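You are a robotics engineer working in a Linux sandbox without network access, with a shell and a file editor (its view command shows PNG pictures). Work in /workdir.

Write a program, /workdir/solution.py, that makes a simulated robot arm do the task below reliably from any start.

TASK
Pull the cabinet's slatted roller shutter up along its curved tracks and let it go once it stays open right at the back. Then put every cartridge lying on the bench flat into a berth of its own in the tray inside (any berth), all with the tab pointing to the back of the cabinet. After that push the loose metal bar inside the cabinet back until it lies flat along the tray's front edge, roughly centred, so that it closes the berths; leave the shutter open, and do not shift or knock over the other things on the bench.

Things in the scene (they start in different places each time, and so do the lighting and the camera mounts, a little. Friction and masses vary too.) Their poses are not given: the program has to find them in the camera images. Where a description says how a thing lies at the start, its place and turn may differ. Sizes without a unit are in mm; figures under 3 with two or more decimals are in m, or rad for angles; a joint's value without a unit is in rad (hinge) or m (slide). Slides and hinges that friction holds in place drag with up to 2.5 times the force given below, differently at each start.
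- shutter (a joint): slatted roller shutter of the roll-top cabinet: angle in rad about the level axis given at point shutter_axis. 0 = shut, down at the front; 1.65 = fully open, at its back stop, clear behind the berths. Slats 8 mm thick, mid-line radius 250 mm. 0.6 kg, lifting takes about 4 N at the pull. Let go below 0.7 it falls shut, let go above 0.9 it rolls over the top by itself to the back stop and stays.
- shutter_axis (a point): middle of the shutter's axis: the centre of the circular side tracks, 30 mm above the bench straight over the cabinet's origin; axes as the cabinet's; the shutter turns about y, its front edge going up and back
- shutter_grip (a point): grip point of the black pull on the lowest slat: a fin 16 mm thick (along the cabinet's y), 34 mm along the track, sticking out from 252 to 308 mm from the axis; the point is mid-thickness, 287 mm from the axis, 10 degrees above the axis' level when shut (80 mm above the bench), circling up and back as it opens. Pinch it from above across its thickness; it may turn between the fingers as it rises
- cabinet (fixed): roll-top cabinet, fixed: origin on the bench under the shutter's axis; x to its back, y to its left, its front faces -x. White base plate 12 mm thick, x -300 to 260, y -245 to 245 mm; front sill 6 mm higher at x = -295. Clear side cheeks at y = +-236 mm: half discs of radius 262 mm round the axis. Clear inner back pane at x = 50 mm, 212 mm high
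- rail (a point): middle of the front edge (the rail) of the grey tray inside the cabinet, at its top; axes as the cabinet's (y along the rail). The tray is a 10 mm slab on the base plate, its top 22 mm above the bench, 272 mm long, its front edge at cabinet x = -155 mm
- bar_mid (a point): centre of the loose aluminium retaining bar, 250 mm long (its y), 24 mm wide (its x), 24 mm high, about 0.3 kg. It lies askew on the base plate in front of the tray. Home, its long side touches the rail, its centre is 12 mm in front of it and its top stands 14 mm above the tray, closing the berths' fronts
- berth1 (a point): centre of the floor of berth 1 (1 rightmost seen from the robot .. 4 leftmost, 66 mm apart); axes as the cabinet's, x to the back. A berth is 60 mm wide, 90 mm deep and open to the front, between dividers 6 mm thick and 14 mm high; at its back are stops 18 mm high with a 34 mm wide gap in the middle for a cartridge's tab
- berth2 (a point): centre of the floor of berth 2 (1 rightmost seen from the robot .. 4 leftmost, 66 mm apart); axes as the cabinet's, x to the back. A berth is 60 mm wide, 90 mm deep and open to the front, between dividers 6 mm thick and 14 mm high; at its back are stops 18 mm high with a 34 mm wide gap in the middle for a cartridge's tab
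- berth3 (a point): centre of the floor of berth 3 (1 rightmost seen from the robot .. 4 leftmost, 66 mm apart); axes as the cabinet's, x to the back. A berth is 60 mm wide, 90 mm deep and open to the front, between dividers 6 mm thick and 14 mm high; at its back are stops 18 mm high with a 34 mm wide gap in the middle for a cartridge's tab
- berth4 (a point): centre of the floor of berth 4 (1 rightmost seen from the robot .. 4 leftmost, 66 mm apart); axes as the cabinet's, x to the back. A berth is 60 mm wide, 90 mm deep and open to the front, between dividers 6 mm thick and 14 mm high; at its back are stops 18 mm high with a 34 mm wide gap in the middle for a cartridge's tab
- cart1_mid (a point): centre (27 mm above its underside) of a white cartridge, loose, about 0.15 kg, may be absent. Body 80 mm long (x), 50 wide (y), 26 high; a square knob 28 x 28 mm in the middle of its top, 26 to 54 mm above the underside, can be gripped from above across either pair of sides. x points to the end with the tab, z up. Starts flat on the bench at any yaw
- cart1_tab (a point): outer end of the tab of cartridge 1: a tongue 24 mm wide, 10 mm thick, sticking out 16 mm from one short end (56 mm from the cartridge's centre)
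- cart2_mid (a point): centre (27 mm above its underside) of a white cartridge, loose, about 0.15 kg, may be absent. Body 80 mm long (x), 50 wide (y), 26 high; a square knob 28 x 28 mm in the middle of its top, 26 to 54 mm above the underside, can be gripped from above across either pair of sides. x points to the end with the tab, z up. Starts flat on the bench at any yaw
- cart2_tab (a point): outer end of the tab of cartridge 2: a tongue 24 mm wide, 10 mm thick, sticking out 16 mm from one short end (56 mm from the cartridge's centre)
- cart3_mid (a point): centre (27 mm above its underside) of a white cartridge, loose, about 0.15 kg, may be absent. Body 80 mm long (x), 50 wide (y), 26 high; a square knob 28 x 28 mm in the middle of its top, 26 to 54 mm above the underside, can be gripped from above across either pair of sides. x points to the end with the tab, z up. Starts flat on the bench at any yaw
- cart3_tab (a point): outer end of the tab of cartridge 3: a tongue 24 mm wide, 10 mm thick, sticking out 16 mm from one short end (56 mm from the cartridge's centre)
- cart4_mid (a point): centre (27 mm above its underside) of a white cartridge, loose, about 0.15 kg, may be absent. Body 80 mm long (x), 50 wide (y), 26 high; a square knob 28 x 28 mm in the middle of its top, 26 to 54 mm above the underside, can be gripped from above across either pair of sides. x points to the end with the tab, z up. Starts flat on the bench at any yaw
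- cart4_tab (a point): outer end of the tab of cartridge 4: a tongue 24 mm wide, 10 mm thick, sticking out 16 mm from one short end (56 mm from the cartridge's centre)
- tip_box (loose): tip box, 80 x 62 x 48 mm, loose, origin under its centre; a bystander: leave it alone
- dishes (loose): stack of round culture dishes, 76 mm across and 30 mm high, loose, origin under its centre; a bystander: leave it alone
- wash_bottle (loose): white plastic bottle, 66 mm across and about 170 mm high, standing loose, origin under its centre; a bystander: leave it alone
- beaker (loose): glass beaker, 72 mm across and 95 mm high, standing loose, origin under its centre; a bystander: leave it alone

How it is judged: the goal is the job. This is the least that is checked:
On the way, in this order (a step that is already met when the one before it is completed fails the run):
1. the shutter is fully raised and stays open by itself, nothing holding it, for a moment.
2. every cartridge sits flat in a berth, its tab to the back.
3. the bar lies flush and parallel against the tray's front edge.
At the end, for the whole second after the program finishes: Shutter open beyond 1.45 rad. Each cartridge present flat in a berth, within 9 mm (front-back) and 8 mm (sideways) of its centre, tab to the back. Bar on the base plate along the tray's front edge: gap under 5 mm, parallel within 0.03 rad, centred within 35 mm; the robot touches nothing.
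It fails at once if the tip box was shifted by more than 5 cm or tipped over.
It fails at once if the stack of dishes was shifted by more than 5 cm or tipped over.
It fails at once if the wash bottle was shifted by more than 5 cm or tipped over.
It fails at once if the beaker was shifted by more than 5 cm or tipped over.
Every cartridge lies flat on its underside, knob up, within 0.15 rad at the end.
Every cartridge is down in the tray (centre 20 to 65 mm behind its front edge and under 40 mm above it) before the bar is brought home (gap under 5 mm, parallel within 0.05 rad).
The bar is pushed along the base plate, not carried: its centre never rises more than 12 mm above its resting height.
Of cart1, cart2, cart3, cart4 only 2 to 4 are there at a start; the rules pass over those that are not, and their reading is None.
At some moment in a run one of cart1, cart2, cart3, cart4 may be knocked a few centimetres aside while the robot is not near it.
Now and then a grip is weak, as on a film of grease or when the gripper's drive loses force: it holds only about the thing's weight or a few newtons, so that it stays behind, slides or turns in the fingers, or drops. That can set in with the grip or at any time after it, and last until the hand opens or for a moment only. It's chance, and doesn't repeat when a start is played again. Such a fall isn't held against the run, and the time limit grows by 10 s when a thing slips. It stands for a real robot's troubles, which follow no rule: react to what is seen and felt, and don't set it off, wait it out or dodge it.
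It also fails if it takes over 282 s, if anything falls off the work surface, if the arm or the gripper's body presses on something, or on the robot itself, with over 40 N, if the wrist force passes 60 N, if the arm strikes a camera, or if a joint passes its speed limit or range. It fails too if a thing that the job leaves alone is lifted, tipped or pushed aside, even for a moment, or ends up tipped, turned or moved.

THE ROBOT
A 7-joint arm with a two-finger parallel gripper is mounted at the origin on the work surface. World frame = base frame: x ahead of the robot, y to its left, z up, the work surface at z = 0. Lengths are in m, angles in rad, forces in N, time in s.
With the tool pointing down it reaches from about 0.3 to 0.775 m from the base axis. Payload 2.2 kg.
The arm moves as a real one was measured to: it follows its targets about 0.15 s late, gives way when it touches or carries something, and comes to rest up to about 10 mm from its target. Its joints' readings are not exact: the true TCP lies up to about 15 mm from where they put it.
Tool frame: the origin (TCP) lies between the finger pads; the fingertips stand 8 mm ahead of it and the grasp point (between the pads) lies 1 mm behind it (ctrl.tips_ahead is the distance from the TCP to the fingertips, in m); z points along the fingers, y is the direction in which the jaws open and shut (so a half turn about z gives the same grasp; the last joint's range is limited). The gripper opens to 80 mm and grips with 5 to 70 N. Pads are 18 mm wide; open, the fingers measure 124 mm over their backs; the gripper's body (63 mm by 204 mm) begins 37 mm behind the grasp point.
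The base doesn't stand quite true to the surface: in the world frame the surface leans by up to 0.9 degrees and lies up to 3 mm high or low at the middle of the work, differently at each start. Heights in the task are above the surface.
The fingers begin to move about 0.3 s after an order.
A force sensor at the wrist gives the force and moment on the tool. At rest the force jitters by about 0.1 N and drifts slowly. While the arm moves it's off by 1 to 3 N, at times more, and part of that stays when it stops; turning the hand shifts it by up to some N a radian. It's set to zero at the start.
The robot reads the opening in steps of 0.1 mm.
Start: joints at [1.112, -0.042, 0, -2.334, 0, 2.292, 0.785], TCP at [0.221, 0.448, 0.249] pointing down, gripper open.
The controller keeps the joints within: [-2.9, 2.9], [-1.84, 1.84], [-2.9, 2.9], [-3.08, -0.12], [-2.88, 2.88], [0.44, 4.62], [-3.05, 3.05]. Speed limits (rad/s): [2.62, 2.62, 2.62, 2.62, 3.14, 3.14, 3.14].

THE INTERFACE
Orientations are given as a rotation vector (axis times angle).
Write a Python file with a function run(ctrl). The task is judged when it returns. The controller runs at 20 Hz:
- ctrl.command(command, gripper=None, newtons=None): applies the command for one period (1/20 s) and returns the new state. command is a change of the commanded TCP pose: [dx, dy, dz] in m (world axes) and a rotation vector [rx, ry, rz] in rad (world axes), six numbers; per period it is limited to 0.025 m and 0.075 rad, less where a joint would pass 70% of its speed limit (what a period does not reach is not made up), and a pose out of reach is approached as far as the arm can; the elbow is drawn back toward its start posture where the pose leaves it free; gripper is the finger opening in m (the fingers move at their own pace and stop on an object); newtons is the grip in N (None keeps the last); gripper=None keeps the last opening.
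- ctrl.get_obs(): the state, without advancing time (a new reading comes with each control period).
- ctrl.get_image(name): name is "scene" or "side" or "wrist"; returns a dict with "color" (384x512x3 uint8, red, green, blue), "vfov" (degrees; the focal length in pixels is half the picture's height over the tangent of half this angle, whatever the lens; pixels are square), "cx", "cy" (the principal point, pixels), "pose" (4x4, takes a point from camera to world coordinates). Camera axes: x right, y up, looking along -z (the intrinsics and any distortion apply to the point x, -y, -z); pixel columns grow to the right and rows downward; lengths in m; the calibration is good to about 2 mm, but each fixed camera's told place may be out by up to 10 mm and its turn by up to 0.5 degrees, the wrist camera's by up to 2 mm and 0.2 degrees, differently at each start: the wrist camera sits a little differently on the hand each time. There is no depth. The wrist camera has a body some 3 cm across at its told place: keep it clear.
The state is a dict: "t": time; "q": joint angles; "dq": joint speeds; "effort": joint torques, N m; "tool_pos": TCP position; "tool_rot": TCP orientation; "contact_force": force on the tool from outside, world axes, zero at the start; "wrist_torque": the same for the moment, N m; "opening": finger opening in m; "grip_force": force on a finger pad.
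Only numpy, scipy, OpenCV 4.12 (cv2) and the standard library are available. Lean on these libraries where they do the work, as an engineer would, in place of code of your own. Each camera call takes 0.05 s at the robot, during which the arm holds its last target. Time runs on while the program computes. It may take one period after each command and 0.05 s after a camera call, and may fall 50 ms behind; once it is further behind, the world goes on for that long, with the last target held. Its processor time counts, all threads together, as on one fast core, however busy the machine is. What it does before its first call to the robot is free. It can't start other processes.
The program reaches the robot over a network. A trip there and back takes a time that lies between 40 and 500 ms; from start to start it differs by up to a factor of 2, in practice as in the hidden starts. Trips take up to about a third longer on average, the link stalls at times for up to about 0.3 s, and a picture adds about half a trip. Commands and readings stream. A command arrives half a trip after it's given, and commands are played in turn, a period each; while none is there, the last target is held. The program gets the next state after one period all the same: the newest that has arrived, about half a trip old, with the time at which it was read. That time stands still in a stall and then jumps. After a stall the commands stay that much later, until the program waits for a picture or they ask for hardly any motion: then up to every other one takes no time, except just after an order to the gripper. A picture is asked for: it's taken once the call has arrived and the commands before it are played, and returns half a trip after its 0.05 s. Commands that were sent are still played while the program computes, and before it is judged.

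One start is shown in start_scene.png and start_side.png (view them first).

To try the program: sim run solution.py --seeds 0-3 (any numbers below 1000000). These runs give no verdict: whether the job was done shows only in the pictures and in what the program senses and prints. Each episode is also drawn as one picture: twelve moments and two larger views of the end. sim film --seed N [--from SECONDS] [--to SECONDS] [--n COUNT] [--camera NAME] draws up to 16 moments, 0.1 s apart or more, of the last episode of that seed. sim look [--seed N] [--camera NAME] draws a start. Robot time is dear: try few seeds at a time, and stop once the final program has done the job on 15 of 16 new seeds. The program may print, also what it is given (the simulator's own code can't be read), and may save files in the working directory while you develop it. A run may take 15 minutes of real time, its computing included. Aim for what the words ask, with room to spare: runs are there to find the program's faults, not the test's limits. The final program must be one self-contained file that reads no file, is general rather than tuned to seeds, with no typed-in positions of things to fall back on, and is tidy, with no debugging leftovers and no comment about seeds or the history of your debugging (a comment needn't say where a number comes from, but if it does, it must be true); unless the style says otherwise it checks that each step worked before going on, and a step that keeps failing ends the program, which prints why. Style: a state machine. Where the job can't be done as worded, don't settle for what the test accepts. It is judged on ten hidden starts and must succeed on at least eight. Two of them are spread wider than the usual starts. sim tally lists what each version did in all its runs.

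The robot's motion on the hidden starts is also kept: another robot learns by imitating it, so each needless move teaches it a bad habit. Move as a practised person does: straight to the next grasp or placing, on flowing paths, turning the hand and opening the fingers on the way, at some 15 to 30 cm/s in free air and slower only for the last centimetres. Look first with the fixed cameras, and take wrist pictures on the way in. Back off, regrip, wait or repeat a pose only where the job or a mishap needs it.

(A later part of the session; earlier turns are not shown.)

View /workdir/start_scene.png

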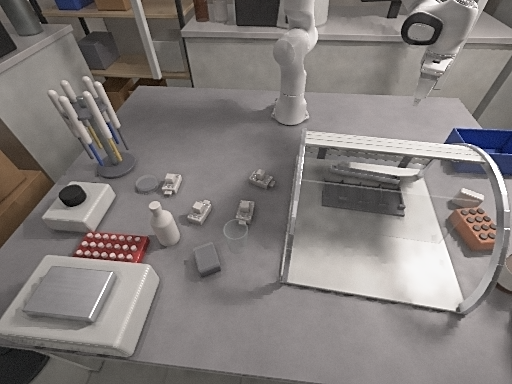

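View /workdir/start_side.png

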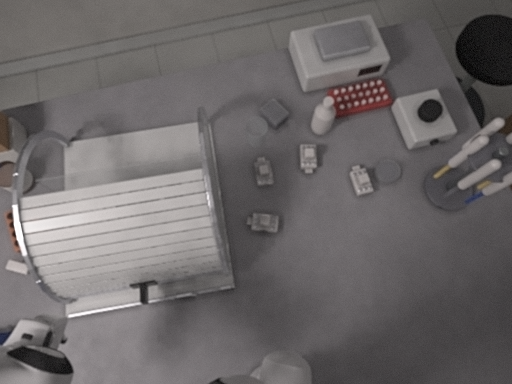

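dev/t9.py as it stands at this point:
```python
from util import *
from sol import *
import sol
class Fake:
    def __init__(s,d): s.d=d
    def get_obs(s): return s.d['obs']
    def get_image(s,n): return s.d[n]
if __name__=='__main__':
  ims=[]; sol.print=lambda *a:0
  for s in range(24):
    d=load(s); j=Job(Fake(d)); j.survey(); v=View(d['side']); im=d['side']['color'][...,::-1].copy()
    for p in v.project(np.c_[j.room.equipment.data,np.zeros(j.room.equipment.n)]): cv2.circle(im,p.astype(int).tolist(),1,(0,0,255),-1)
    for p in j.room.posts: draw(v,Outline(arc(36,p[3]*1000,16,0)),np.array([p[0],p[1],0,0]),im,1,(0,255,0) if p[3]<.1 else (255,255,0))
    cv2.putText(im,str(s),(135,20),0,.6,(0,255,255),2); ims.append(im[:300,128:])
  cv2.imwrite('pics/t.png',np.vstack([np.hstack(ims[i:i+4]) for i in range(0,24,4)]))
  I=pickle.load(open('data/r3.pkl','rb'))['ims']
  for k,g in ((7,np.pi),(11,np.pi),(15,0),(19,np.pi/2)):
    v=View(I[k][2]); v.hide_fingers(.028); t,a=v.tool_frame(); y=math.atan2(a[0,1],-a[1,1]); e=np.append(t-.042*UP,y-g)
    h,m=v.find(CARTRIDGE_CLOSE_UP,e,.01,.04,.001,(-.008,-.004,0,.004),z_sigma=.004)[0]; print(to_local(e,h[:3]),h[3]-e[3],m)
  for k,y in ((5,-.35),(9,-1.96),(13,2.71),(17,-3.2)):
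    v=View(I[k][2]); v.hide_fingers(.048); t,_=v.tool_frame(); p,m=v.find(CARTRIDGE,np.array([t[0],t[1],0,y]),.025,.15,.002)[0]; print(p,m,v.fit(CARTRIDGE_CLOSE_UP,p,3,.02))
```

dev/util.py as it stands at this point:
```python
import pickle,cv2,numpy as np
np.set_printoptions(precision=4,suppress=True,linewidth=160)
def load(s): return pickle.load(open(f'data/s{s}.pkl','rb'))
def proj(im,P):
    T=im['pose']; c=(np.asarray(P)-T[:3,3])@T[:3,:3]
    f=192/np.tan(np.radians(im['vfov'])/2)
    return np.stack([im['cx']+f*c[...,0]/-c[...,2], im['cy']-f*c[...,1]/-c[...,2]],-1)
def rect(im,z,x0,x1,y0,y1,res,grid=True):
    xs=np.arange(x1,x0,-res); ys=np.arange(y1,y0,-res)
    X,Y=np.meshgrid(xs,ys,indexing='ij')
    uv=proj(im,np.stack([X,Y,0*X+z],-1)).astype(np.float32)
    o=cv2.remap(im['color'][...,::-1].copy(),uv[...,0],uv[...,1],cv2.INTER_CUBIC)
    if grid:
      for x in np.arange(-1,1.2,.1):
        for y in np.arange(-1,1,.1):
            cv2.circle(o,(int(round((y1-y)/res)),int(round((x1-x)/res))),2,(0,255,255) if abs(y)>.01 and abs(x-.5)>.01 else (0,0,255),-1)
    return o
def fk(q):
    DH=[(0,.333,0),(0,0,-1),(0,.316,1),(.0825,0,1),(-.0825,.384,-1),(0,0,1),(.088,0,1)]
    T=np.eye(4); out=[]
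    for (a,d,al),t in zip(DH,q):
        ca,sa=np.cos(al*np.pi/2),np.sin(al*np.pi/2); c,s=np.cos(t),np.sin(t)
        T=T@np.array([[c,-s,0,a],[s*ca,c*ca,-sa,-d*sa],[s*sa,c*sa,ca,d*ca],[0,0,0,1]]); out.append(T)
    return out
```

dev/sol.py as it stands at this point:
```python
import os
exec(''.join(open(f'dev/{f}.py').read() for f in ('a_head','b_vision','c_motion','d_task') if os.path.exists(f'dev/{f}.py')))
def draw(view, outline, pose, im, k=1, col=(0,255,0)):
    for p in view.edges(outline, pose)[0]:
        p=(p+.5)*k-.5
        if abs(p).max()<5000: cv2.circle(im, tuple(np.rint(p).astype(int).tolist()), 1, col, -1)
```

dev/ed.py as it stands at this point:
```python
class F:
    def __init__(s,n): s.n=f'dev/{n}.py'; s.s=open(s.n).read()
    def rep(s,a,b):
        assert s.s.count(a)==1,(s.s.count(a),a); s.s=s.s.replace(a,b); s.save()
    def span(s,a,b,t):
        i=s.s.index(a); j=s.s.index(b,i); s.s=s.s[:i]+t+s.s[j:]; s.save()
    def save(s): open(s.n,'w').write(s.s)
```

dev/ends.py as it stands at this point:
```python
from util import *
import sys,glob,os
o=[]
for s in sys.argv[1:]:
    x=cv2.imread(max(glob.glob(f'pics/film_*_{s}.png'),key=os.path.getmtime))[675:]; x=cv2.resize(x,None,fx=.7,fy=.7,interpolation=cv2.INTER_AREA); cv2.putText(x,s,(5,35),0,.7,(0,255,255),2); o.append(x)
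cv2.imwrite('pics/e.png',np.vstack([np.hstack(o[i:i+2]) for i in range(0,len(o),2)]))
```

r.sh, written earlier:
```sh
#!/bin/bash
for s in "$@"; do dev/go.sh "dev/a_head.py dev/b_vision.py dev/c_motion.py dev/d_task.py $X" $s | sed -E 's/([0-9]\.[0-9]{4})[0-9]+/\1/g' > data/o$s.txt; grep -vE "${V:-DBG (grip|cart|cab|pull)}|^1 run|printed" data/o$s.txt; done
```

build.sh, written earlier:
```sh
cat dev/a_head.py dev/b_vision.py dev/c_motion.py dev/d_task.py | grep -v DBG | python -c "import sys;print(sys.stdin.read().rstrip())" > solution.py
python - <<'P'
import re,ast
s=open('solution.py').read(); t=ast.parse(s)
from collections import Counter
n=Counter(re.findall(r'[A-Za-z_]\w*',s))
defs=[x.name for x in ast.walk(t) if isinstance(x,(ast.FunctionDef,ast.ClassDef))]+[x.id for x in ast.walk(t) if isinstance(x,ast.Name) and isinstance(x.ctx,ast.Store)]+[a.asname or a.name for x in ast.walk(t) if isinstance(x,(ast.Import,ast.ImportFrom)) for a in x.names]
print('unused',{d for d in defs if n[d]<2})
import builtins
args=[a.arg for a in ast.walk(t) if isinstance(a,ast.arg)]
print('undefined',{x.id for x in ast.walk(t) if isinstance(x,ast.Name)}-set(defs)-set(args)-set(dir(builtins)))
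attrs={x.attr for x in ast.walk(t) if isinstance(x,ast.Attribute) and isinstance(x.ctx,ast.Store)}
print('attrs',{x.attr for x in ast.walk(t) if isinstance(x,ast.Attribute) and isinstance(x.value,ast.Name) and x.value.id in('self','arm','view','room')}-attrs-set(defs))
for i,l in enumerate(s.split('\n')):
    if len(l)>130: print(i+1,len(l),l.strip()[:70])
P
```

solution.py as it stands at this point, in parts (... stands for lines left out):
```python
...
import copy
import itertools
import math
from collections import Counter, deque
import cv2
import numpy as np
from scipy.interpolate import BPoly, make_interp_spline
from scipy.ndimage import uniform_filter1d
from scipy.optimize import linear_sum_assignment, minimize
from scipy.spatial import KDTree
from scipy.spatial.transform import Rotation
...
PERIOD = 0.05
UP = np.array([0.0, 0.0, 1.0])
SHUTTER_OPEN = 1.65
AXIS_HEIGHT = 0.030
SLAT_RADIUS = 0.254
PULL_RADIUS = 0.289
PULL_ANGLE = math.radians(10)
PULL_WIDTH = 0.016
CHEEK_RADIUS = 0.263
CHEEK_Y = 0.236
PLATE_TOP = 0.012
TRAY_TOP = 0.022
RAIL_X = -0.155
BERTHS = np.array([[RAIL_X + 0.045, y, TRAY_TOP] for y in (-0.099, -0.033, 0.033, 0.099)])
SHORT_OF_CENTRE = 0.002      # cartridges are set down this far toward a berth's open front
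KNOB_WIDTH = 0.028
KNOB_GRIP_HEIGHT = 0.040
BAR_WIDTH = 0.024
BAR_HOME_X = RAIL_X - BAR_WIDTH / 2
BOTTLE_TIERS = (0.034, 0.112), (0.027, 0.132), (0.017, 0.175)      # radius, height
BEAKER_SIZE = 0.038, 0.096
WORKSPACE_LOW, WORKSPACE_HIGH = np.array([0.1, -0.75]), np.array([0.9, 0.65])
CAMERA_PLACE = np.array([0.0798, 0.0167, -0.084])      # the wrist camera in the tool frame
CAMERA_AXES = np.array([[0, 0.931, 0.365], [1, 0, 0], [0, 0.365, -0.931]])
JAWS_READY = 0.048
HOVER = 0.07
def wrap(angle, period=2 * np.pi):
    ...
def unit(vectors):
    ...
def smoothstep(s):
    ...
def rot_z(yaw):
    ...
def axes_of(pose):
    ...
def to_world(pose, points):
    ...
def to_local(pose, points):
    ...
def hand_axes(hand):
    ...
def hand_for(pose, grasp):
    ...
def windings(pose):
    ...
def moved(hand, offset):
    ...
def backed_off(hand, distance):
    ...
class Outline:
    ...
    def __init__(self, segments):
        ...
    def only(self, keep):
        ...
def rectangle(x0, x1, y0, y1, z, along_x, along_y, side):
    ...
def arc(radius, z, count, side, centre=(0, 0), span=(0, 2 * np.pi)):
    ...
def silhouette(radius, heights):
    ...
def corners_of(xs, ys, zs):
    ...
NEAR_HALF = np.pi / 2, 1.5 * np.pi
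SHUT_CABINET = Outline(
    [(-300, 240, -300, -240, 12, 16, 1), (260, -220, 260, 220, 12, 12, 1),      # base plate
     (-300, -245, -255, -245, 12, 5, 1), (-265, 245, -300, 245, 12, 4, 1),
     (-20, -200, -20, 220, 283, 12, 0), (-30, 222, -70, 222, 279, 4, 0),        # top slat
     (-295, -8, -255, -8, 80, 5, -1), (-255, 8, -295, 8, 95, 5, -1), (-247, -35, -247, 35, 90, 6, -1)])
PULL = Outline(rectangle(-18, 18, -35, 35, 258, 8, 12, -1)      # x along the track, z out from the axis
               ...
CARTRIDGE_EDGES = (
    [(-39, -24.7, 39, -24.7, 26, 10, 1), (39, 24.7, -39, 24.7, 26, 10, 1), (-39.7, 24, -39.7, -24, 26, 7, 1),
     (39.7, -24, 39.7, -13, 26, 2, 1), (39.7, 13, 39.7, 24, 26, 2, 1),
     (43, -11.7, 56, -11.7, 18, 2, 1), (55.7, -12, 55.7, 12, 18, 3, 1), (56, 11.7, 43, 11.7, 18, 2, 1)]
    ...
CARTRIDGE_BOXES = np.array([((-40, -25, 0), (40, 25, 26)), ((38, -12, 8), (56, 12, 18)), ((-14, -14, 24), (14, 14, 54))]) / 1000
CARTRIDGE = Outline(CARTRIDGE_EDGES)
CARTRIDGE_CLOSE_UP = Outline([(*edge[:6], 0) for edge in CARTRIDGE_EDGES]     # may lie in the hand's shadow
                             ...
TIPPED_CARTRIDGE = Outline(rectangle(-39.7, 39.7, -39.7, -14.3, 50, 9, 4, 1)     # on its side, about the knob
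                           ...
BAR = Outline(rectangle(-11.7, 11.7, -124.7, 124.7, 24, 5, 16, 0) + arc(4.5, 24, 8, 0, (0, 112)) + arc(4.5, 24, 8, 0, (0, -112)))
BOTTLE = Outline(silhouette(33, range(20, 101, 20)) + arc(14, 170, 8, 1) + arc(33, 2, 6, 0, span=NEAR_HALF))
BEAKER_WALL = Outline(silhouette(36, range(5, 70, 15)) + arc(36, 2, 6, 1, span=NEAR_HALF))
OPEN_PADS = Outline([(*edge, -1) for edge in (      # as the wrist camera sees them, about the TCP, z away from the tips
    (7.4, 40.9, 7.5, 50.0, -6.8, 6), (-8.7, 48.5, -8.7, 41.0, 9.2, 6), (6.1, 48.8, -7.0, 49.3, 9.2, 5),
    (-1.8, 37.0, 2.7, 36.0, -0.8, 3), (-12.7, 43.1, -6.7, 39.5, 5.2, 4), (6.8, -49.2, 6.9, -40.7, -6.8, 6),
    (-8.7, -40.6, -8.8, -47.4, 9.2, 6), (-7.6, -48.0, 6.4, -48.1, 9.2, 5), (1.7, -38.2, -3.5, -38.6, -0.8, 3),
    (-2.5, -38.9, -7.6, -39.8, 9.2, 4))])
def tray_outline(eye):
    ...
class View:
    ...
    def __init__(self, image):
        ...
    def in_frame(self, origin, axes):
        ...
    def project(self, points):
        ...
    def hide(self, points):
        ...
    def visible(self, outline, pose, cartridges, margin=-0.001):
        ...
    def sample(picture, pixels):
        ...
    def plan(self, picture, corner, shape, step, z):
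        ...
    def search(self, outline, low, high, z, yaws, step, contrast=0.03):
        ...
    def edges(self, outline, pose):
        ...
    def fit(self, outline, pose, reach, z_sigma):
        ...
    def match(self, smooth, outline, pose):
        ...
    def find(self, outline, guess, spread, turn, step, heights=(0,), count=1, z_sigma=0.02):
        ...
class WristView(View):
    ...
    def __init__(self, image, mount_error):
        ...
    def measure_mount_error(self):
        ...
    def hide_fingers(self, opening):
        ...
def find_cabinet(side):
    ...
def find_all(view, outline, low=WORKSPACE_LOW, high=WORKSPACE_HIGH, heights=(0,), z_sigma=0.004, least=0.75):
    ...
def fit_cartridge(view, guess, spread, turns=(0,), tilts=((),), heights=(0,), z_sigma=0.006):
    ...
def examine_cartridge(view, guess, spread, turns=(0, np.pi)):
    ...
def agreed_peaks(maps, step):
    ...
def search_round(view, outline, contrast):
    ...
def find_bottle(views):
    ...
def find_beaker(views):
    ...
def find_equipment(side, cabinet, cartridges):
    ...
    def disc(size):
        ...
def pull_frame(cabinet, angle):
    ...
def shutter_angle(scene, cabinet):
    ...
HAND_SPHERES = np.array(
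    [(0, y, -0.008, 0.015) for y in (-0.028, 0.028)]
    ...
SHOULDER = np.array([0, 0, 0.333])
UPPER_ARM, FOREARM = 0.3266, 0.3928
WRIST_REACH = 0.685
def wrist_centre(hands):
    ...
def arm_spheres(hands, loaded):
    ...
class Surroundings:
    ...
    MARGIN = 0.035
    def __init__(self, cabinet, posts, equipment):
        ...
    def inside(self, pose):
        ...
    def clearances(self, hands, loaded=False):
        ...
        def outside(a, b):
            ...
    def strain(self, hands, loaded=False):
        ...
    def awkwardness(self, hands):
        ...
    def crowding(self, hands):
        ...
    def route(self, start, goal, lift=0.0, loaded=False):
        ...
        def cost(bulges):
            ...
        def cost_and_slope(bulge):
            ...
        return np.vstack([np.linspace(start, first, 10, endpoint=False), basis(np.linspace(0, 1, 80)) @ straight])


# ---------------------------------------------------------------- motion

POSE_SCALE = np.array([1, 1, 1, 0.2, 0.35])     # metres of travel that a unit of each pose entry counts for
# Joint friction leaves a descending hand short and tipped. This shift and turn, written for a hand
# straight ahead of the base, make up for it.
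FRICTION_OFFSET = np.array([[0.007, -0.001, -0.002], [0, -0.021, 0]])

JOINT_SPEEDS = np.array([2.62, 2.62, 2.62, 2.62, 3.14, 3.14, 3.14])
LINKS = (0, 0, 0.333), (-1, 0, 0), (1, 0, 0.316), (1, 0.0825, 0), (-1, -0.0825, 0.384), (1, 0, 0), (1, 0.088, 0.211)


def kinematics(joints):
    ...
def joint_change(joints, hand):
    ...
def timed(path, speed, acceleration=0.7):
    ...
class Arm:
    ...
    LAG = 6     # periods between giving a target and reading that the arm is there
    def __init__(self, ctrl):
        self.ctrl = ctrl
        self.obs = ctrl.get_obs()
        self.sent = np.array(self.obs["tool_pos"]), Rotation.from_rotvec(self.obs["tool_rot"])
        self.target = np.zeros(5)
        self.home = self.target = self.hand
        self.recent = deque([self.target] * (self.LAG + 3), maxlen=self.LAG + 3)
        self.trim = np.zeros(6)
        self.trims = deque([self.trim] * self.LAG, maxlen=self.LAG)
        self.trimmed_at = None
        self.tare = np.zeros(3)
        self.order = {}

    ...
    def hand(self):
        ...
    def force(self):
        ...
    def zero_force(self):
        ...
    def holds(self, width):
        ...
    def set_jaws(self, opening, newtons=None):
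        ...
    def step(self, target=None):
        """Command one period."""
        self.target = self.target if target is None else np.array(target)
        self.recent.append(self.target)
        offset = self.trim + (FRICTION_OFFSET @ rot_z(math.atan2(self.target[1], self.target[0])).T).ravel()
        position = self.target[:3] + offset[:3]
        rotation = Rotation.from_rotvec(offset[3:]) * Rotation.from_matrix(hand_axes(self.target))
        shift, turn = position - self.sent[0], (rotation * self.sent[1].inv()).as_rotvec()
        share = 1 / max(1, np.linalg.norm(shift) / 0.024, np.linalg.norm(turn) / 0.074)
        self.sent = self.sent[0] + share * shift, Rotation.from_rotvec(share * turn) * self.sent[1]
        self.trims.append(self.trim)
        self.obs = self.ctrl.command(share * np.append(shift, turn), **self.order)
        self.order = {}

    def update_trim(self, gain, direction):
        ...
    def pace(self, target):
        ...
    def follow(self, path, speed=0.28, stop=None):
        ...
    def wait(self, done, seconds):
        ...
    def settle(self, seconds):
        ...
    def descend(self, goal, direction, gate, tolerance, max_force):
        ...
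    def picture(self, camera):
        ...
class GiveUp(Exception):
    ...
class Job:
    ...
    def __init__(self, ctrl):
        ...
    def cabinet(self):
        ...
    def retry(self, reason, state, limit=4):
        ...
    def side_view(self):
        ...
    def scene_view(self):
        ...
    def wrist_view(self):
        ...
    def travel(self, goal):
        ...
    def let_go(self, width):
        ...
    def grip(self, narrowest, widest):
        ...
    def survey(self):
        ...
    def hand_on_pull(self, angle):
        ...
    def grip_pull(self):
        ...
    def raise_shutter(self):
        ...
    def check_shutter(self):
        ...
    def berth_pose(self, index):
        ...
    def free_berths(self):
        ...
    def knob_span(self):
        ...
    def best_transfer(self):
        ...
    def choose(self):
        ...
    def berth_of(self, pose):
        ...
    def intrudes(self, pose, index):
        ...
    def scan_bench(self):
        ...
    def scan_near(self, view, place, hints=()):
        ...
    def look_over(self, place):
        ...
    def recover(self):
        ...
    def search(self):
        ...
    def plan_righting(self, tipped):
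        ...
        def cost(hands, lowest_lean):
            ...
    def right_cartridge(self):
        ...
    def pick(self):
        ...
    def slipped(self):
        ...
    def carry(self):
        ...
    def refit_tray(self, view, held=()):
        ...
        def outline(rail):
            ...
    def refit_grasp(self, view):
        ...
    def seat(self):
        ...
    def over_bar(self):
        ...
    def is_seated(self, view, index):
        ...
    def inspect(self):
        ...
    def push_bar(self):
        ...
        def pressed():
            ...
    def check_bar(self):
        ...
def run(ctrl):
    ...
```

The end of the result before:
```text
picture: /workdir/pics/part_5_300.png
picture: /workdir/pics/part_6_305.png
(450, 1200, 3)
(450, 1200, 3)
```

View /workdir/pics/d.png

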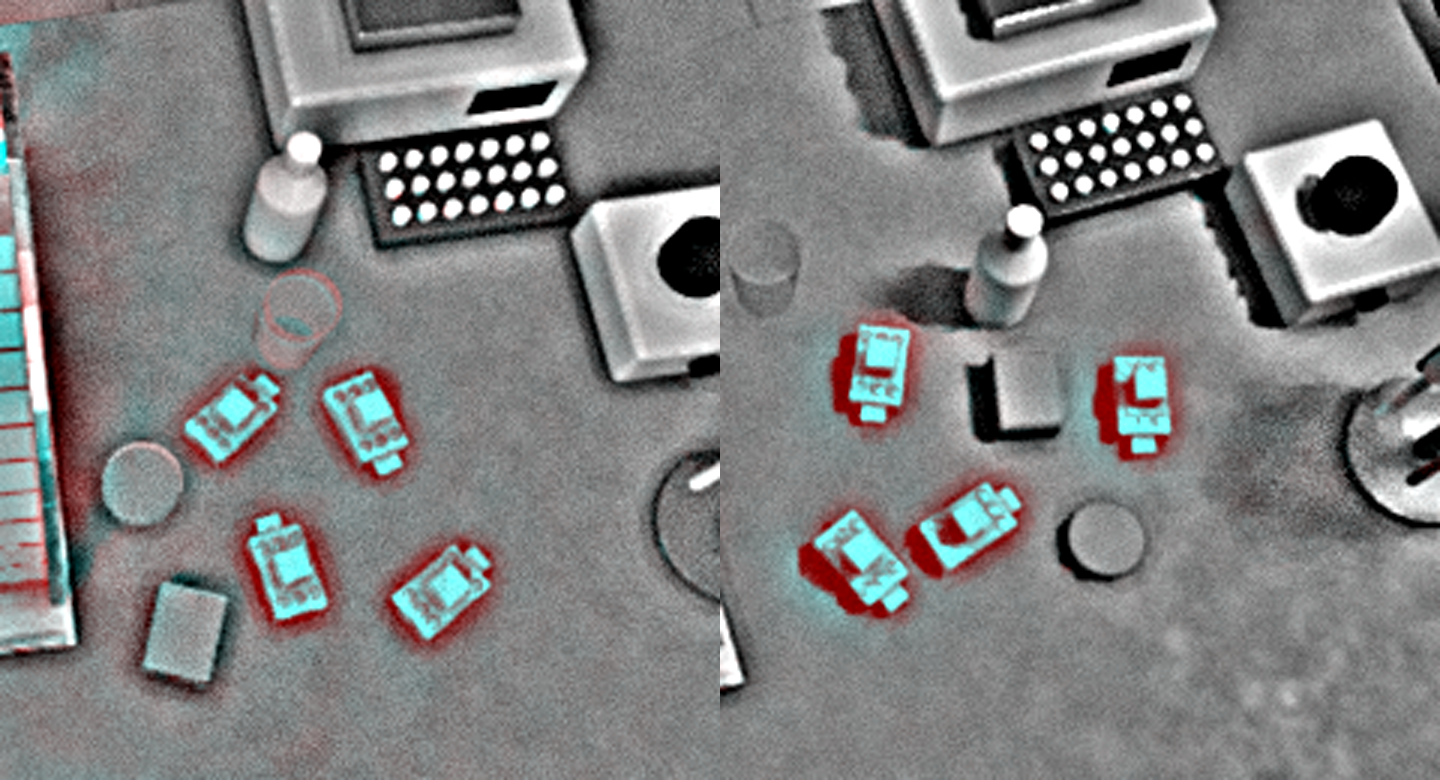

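```bash
cd /workdir && cat dev/cap.py; ls dev/*.sh; sim film --seed 300 --from 34 --to 58 --n 16 --camera scene
```

View /workdir/pics/part_7_300.png

```text
import pickle
def run(ctrl):
    d={'obs':ctrl.get_obs()}
    for n in ('scene','side','wrist'):
        d[n]=ctrl.get_image(n)
    pickle.dump(d,open('data/last.pkl','wb'))
dev/build.sh
dev/go.sh
dev/r.sh
picture: /workdir/pics/part_7_300.png
```

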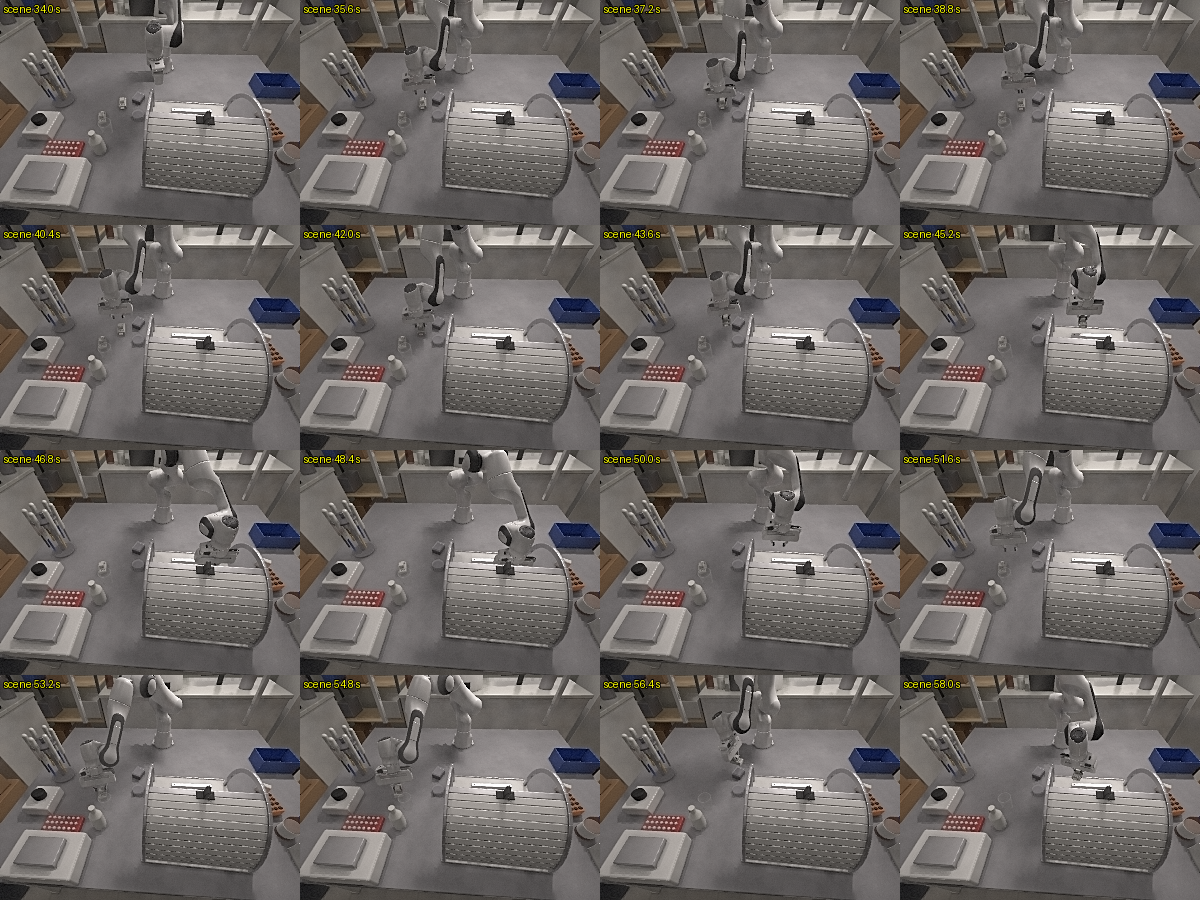

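```bash
cd /workdir && sim run dev/cap.py --seeds 300 | head -1; mv data/last.pkl data/s300.pkl; cat > dev/t27.py <<'E'
from t9 import *
d=load(300); V=[View(d['side']),View(d['scene'])]
ap=sol.agreed_peaks; M=[]
sol.agreed_peaks=lambda m,s:(M.append(m),ap(m,s))[1]
P=find_beaker(V); print(P); o=[]
for v,n,m in zip(V,('side','scene'),M[0]):
    im=cv2.resize(d[n]['color'][...,::-1],None,fx=3,fy=3,interpolation=cv2.INTER_CUBIC); m=m.copy()
    for k in range(4):
        i,j=np.unravel_index(m.argmax(),m.shape); p=WORKSPACE_LOW+.002*np.array([i,j]); print(n,p,m.max()); cv2.circle(m,(int(j),int(i)),20,0,-1)
    for p in P: draw(v,Outline(arc(36,95,16,0)),np.array([*p,0,0]),im,3)
    o.append(im[100:900,700:1450] if n=='side' else im[200:1000,150:900])
cv2.imwrite('pics/t.png',np.hstack(o))
E
python dev/t27.py
```

View /workdir/pics/t.png

```text
seed 300: ran (1.77 s)
[array([ 0.66 , -0.318]), array([ 0.522, -0.15 ])]
side [ 0.66  -0.318] 23.258919
side [ 0.522 -0.152] 21.616982
side [ 0.38  -0.604] 16.05195
side [ 0.376 -0.186] 15.680441
scene [ 0.572 -0.002] 18.058445
scene [ 0.666 -0.314] 17.161438
scene [0.588 0.324] 15.571461
scene [ 0.49  -0.624] 15.454417
```

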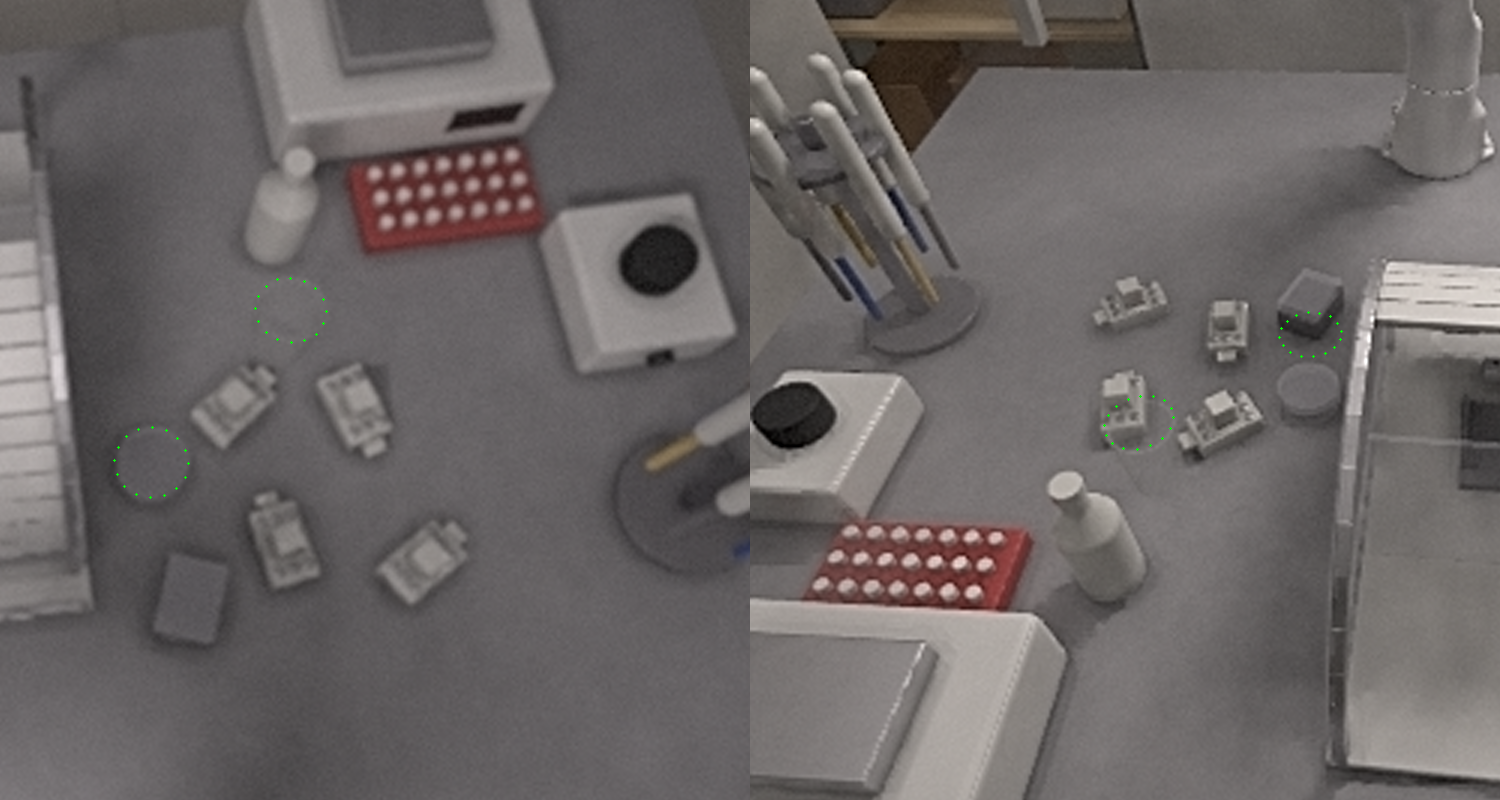

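```bash
cd /workdir && sim film --seed 300 --from 23.5 --to 28 --n 16 --camera wrist; cat > dev/lift.py <<'E'
from util import *
from sol import *
import sys
np.set_printoptions(precision=1,suppress=True,linewidth=200)
for s in sys.argv[1:]:
    log=pickle.load(open(f'data/r{s}.pkl','rb'))['log']; P=np.array([l[3]['tool_pos'] for l in log]); R=Rotation.from_rotvec([l[3]['tool_rot'] for l in log])
    for k,l in enumerate(log):
        if l[1]==0 and l[2]==40:
            k+=10; B=rot_z(math.atan2(P[k,1],P[k,0])); Q=P[k:k+40]+(R[k:k+40]*R[k].inv()).apply([0,0,-.027]); D=(Q-Q[0])@B*1e3; z=np.maximum.accumulate(D[:,2]); Y=(R[k:k+40]*R[k].inv()).as_rotvec()@B*1e3
            print(s,'r%.2f'%np.linalg.norm(P[k,:2]),*[np.interp([5,15,30,50,70],z,c) for c in (D[:,0],D[:,1],Y[:,1],Y[:,2])])
E
python dev/lift.py 100 101 102 103 200 1 2
```

View /workdir/pics/part_8_300.png

```text
picture: /workdir/pics/part_8_300.png
100 r0.54 [  5.8  10.7  14.3  14.7 -98.7] [-0.5 -0.3  0.9  3.4 87.9] [-11.6 -26.4 -34.3 -34.2  60.6] [ 13.3  15.2  16.7  22.  239.1]
100 r0.52 [  5.4  10.6  15.4  14.5 -23.3] [-0.   0.1  1.3  2.  -2. ] [-12.1 -26.5 -36.8 -37.    2.2] [  1.8   0.9   0.4  -4.3 -47. ]
100 r0.66 [  5.1  10.4  14.1   8.4 -88.1] [-0.3 -0.5 -0.4 -1.4 -7.2] [-11.6 -26.9 -36.8 -34.1  30.4] [ 9.3 11.4 13.3 14.  35.5]
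100 r0.72 [  4.5   9.3  14.8  16.8 -91.1] [-0.4 -0.7 -0.7 -0.2 -1. ] [ -8.  -21.9 -39.3 -48.4   5.8] [ -1.9  -4.4  -6.7  -3.4 256.4]
101 r0.59 [   5.6   10.6   14.2   14.2 -211.1] [ -0.6  -0.6  -0.1   1.  101.7] [-11.1 -25.8 -34.9 -35.9  35.6] [ 12.3  13.   13.4  14.8 219.2]
101 r0.66 [   5.1   10.2   14.    14.9 -134.5] [-0.5 -0.6 -0.4  0.9 48. ] [-10.5 -25.  -35.  -37.2  19.7] [  0.4   0.5   1.1   6.4 429.7]
102 r0.68 [  5.2  10.4  14.3  14.8 -92.2] [ -0.2  -0.3  -0.1  -0.8 -28.9] [-11.1 -26.4 -37.2 -38.6  63.3] [ 0.9  1.6  2.1  1.2 86.2]
102 r0.66 [  5.1  10.4  13.1  13.2 -61.6] [ -0.1  -0.   -0.   -1.7 -30.3] [-10.5 -24.  -29.8 -32.4  21. ] [ -2.1  -5.   -6.1  -7.3 -58.3]
103 r0.51 [  5.7  10.7  14.5  14.1 -83.5] [-0.7 -0.1  1.4  4.1 74.5] [-11.6 -25.8 -33.5 -31.5  67.1] [ 16.5  18.7  20.2  26.  190.8]
103 r0.64 [  5.3  10.5  14.1  14.5 -82.7] [-0.3 -0.4 -0.2  0.3 16.7] [-10.8 -25.7 -35.2 -38.3  -8.8] [   0.4    0.5   -0.1   -7.2 -219.9]
103 r0.70 [  5.2  10.5  14.3  15.2 -14.2] [-0.2 -0.2 -0.2 -0.3 -2.7] [-11.9 -27.1 -37.6 -40.5 -13.7] [ 5.   6.1  7.1  7.1 -9.6]
103 r0.71 [  5.   10.6  14.4  15.2 -95.4] [ 0.2  0.1 -0.  -0.4 -9.2] [-11.6 -27.3 -37.9 -41.2  25.9] [  -0.7   -0.8   -0.2    0.8 -112. ]
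103 r0.43 [ 3.3  9.4 16.1 22.1 24.8] [3.3 5.  5.6 5.5 3.7] [ -5.7 -22.4 -42.4 -59.4 -68.1] [ -4.   -8.5 -10.7  -8.4  -1.4]
200 r0.63 [   6.    11.1   14.6   14.8 -171.9] [-0.4 -0.5 -0.2  1.9 96.4] [-10.9 -25.5 -34.3 -34.6  87.4] [  3.7   3.8   4.    7.6 278.4]
200 r0.57 [  5.8  10.8  14.3  14.1 -63.8] [0.9 1.3 2.1 2.6 1.2] [-12.7 -27.6 -35.7 -36.8  18.6] [  -6.5   -8.    -9.6  -15.2 -124.8]
200 r0.67 [  5.8  11.2  15.   15.7 -74.2] [-0.3 -0.3 -0.2  0.5 21.8] [-11.5 -26.7 -37.2 -39.8   9. ] [ 17.7  19.7  21.7  25.7 265.7]
1 r0.67 [  5.3  10.4  14.2  15.1 -43.9] [-0.4 -0.5 -0.3  1.2 33.1] [-10.5 -25.2 -35.8 -37.9  16.3] [ 0.2  0.3  0.5  2.9 66. ]
1 r0.55 [  5.7  10.7  14.4  14.3 -43.5] [ 1.1  1.4  2.2  4.4 45.8] [-12.3 -27.  -35.3 -36.1   3.9] [ -8.6  -8.8  -9.  -13.6 -79.6]
1 r0.62 [ 5.2 10.4 13.8 14.1  4.3] [-0.5 -0.7 -0.5  0.   0.4] [-11.5 -26.  -34.6 -36.3 -28.7] [12.7 12.7 13.3 17.8 27.1]
2 r0.68 [ 5.2 10.4 14.3 15.1 -0.7] [-0.3 -0.4 -0.2  0.7  6.1] [-10.9 -25.8 -36.5 -39.  -28.8] [  8.4   8.7   8.5   2.6 -33.9]
2 r0.71 [  5.3  10.7  14.7  15.7 -19.5] [-0.2 -0.4 -0.3  1.1 20.3] [-11.1 -26.4 -37.7 -40.7  -3.7] [15.4 17.4 19.2 22.8 71.4]
2 r0.58 [ 5.6 10.8 14.6 15.   5.1] [1.2 1.1 1.6 2.5 4.5] [-12.  -26.8 -35.9 -37.7 -31.5] [-8.6 -9.7 -9.7 -5.1  5.9]
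```

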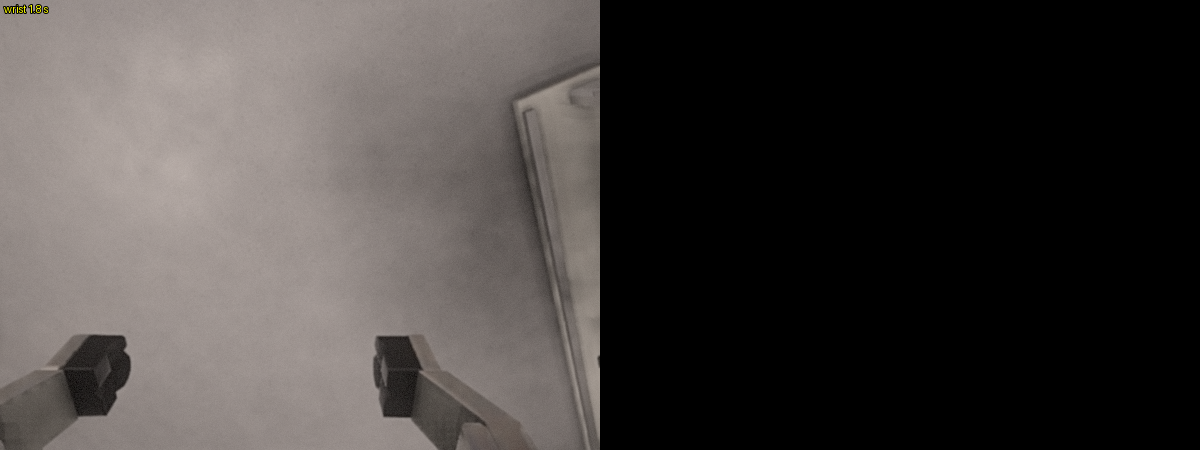

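```bash
cd /workdir && cat > dev/e17.py <<'E'
from ed import F
c=F('c_motion')
c.rep("# straight ahead of the base, make up for it.","# straight ahead of the base, make up for it; a rising hand needs the opposite.")
c.rep("[[0.007, -0.001, -0.002], [0, -0.021, 0]]","[[0.007, 0, -0.002], [0, -0.02, 0]]")
c.rep("        self.trim = np.zeros(6)\n","        self.friction = 1.0     # the share of FRICTION_OFFSET that is applied\n        self.trim = np.zeros(6)\n")
c.rep('''        self.recent.append(self.target)
        offset = self.trim + (FRICTION''','''        move = (self.target - self.recent[-1])[:3]
        self.recent.append(self.target)
        needed, build_up = (-np.sign(move[2]), 0.013) if abs(unit(move)[2]) > 0.7 else (1, 0.06)
        self.friction = needed + (self.friction - needed) * math.exp(-np.linalg.norm(move) / build_up)
        offset = self.trim + self.friction * (FRICTION''')
E
python dev/e17.py; dev/r.sh 300 | cut -c1-150; python dev/lift.py 300; sim tally | tail -2
```

```text
seed 300: ran (64.32 s, 1.68 s of it while the program computed)
  peaks (forces smoothed over 0.04 s; joint_speed as a share of its limit): {'wrist_N': 11.62, 'joint_speed': 0.44}
    DBG choice [ 0.3955 -0.4113  0.0002 -1.0295] 2 [3.1416 0.    ] 0.0484 [0.1951, 0.1379]
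    DBG held [-0.0004 -0.0003 -0.0009  0.0038] 0.7895 0.0278
    DBG tray [ 0.0026 -0.0053  0.0012  0.0133] 0.8399
    DBG seat [ 0.0006 -0.0002 -0.0006  0.0017 -0.0017] [-0.1339 -0.2926  1.5033]
    DBG choice [ 0.5929 -0.2561  0.0002 -0.951 ] 1 [3.1416 0.07  ] 0.2554 [0.0262, 0.0221]
    DBG held [-0.0008 -0.0002 -0.0008  0.0031] 0.7922 0.0278
    DBG tray [-0.0012 -0.0011 -0.0008 -0.0011] 0.8189
    DBG seat [ 0.0008 -0.0005 -0.0008  0.0031 -0.0035] [0.2578 0.3841 2.1561]
    DBG choice [ 0.4378 -0.2783  0.0003  0.14  ] 0 [0. 0.] 0.3559 [0.0832, 0.0882]
    DBG held [-0.0036  0.0002 -0.0024  0.0021] 0.7886 0.0278
    DBG tray [-0.0022 -0.0009 -0.0003 -0.001 ] 0.8289
    DBG seat [ 0.0007  0.0001 -0.0017 -0.0011  0.0009] [-1.4202 -0.1215  3.969 ]
    DBG choice [ 0.5741 -0.3829  0.0003 -2.8936] 3 [3.1416 0.35  ] 0.5728 [0.1525, 0.0352]
    DBG held [0.0015 0.0003 0.0004 0.0028] 0.6385 0.0278
    DBG tray [ 0.0024 -0.0007  0.0003 -0.0061] 0.8479
    DBG seat [-0.0005 -0.0006  0.0027 -0.0003  0.0001] [-2.2702  0.4266  5.6259]
    DBG tray [0.0008 0.0006 0.0001 0.001 ] 0.8480
    DBG placed 0 [ 0.0027 -0.0025 -0.003 ] -0.0021 [] 0.8423
    DBG placed 1 [ 0.0001 -0.0003  0.0005] 0.0118 [] 0.8824
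    DBG placed 2 [-0.0003 -0.0005  0.0009] 0.0040 [] 0.8729
    DBG placed 3 [-0.0027 -0.0015  0.0026] 0.0074 [] 0.8805
    DBG bar [-0.2104  0.0133  0.0104] 0.0332 0.8428
    DBG pushed [-0.0017  0.0033  0.0019  0.0017 -0.0248] [-9.05    0.5376  4.6915]
    DBG bar end -0.0018 0.0068 -0.0017 0.7745
    Done: shutter open, 4 cartridges berthed, bar 2 mm from the rail and 7 mm off centre
seed 300 drawn, picture: /workdir/pics/film_99_300.png
300 r0.58 [   1.7    2.6    3.6    2.2 -253.7] [ -0.5   0.    0.7   2.1 184.9] [-2.  -0.   1.2  2.9 29.6] [  8.2   8.9   9.2  10.7 416.2]
300 r0.65 [   1.5    2.2    3.1    2.  -102.2] [ -0.3  -0.2   0.   -0.1 -13.8] [-2.6 -1.3  0.2  2.4 45.2] [-0.4 -0.3 -0.4 -0.2 33. ]
300 r0.52 [   1.3    2.2    3.4    1.8 -149.6] [  0.5   1.5   2.5   3.9 111.1] [-1.4  1.1  2.2  3.4 10.3] [ -1.4  -0.9   1.2   3.5 -36.1]
300 r0.69 [   2.1    4.5    6.1    5.  -240.5] [-1.2 -1.2 -0.5 -0.7 -4.2] [-0.2 -5.1 -7.3 -6.9 17.7] [ -6.8 -10.2 -11.2  -9.2 622.3]
version 21, solution.py as it stands: 12 runs, on seeds 300-311; peak wrist force 18 N, highest fall 1 mm, largest shift of a thing to be left alone 9 mm
version 22, dev/_run.py: 1 runs, on seeds 300; peak wrist force 12 N, highest fall 0 mm, largest shift of a thing to be left alone 0 mm
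```

```bash
cd /workdir && bash dev/build.sh; sim run solution.py --seeds 400-403 | grep -v drawn; python dev/ends.py 400 401 402 403; sim tally | tail -1
```

View /workdir/pics/e.png

```text
unused {'run'}
undefined set()
attrs set()
seed 400: ran (76.97 s, 2.52 s of it while the program computed)
  peaks (forces smoothed over 0.04 s; joint_speed as a share of its limit): {'wrist_N': 15.86, 'joint_speed': 0.45}
  printed:
    60.8 s: a cartridge does not sit in its berth; trying again
    Done: shutter open, 4 cartridges berthed, bar 1 mm from the rail and 0 mm off centre
seed 401: ran (49.83 s, 1.43 s of it while the program computed)
  peaks (forces smoothed over 0.04 s; joint_speed as a share of its limit): {'wrist_N': 17.98, 'joint_speed': 0.47}
  printed:
    15.7 s: the cartridge slipped out of the fingers; trying again
    20.6 s: the cartridge slipped out of the fingers; trying again
    Done: shutter open, 2 cartridges berthed, bar 1 mm from the rail and 3 mm off centre
seed 402: ran (65.33 s, 1.84 s of it while the program computed)
  peaks (forces smoothed over 0.04 s; joint_speed as a share of its limit): {'wrist_N': 13.29, 'joint_speed': 0.5}
  printed:
    Done: shutter open, 4 cartridges berthed, bar 1 mm from the rail and 2 mm off centre
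seed 403: ran (52.45 s, 0.87 s of it while the program computed)
  peaks (forces smoothed over 0.04 s; joint_speed as a share of its limit): {'wrist_N': 14.83, 'joint_speed': 0.47}
  printed:
    Done: shutter open, 3 cartridges berthed, bar 0 mm from the rail and 0 mm off centre
4 run
version 23, solution.py as it stands: 4 runs, on seeds 400-403; peak wrist force 18 N, highest fall 0 mm, largest shift of a thing to be left alone 0 mm
```

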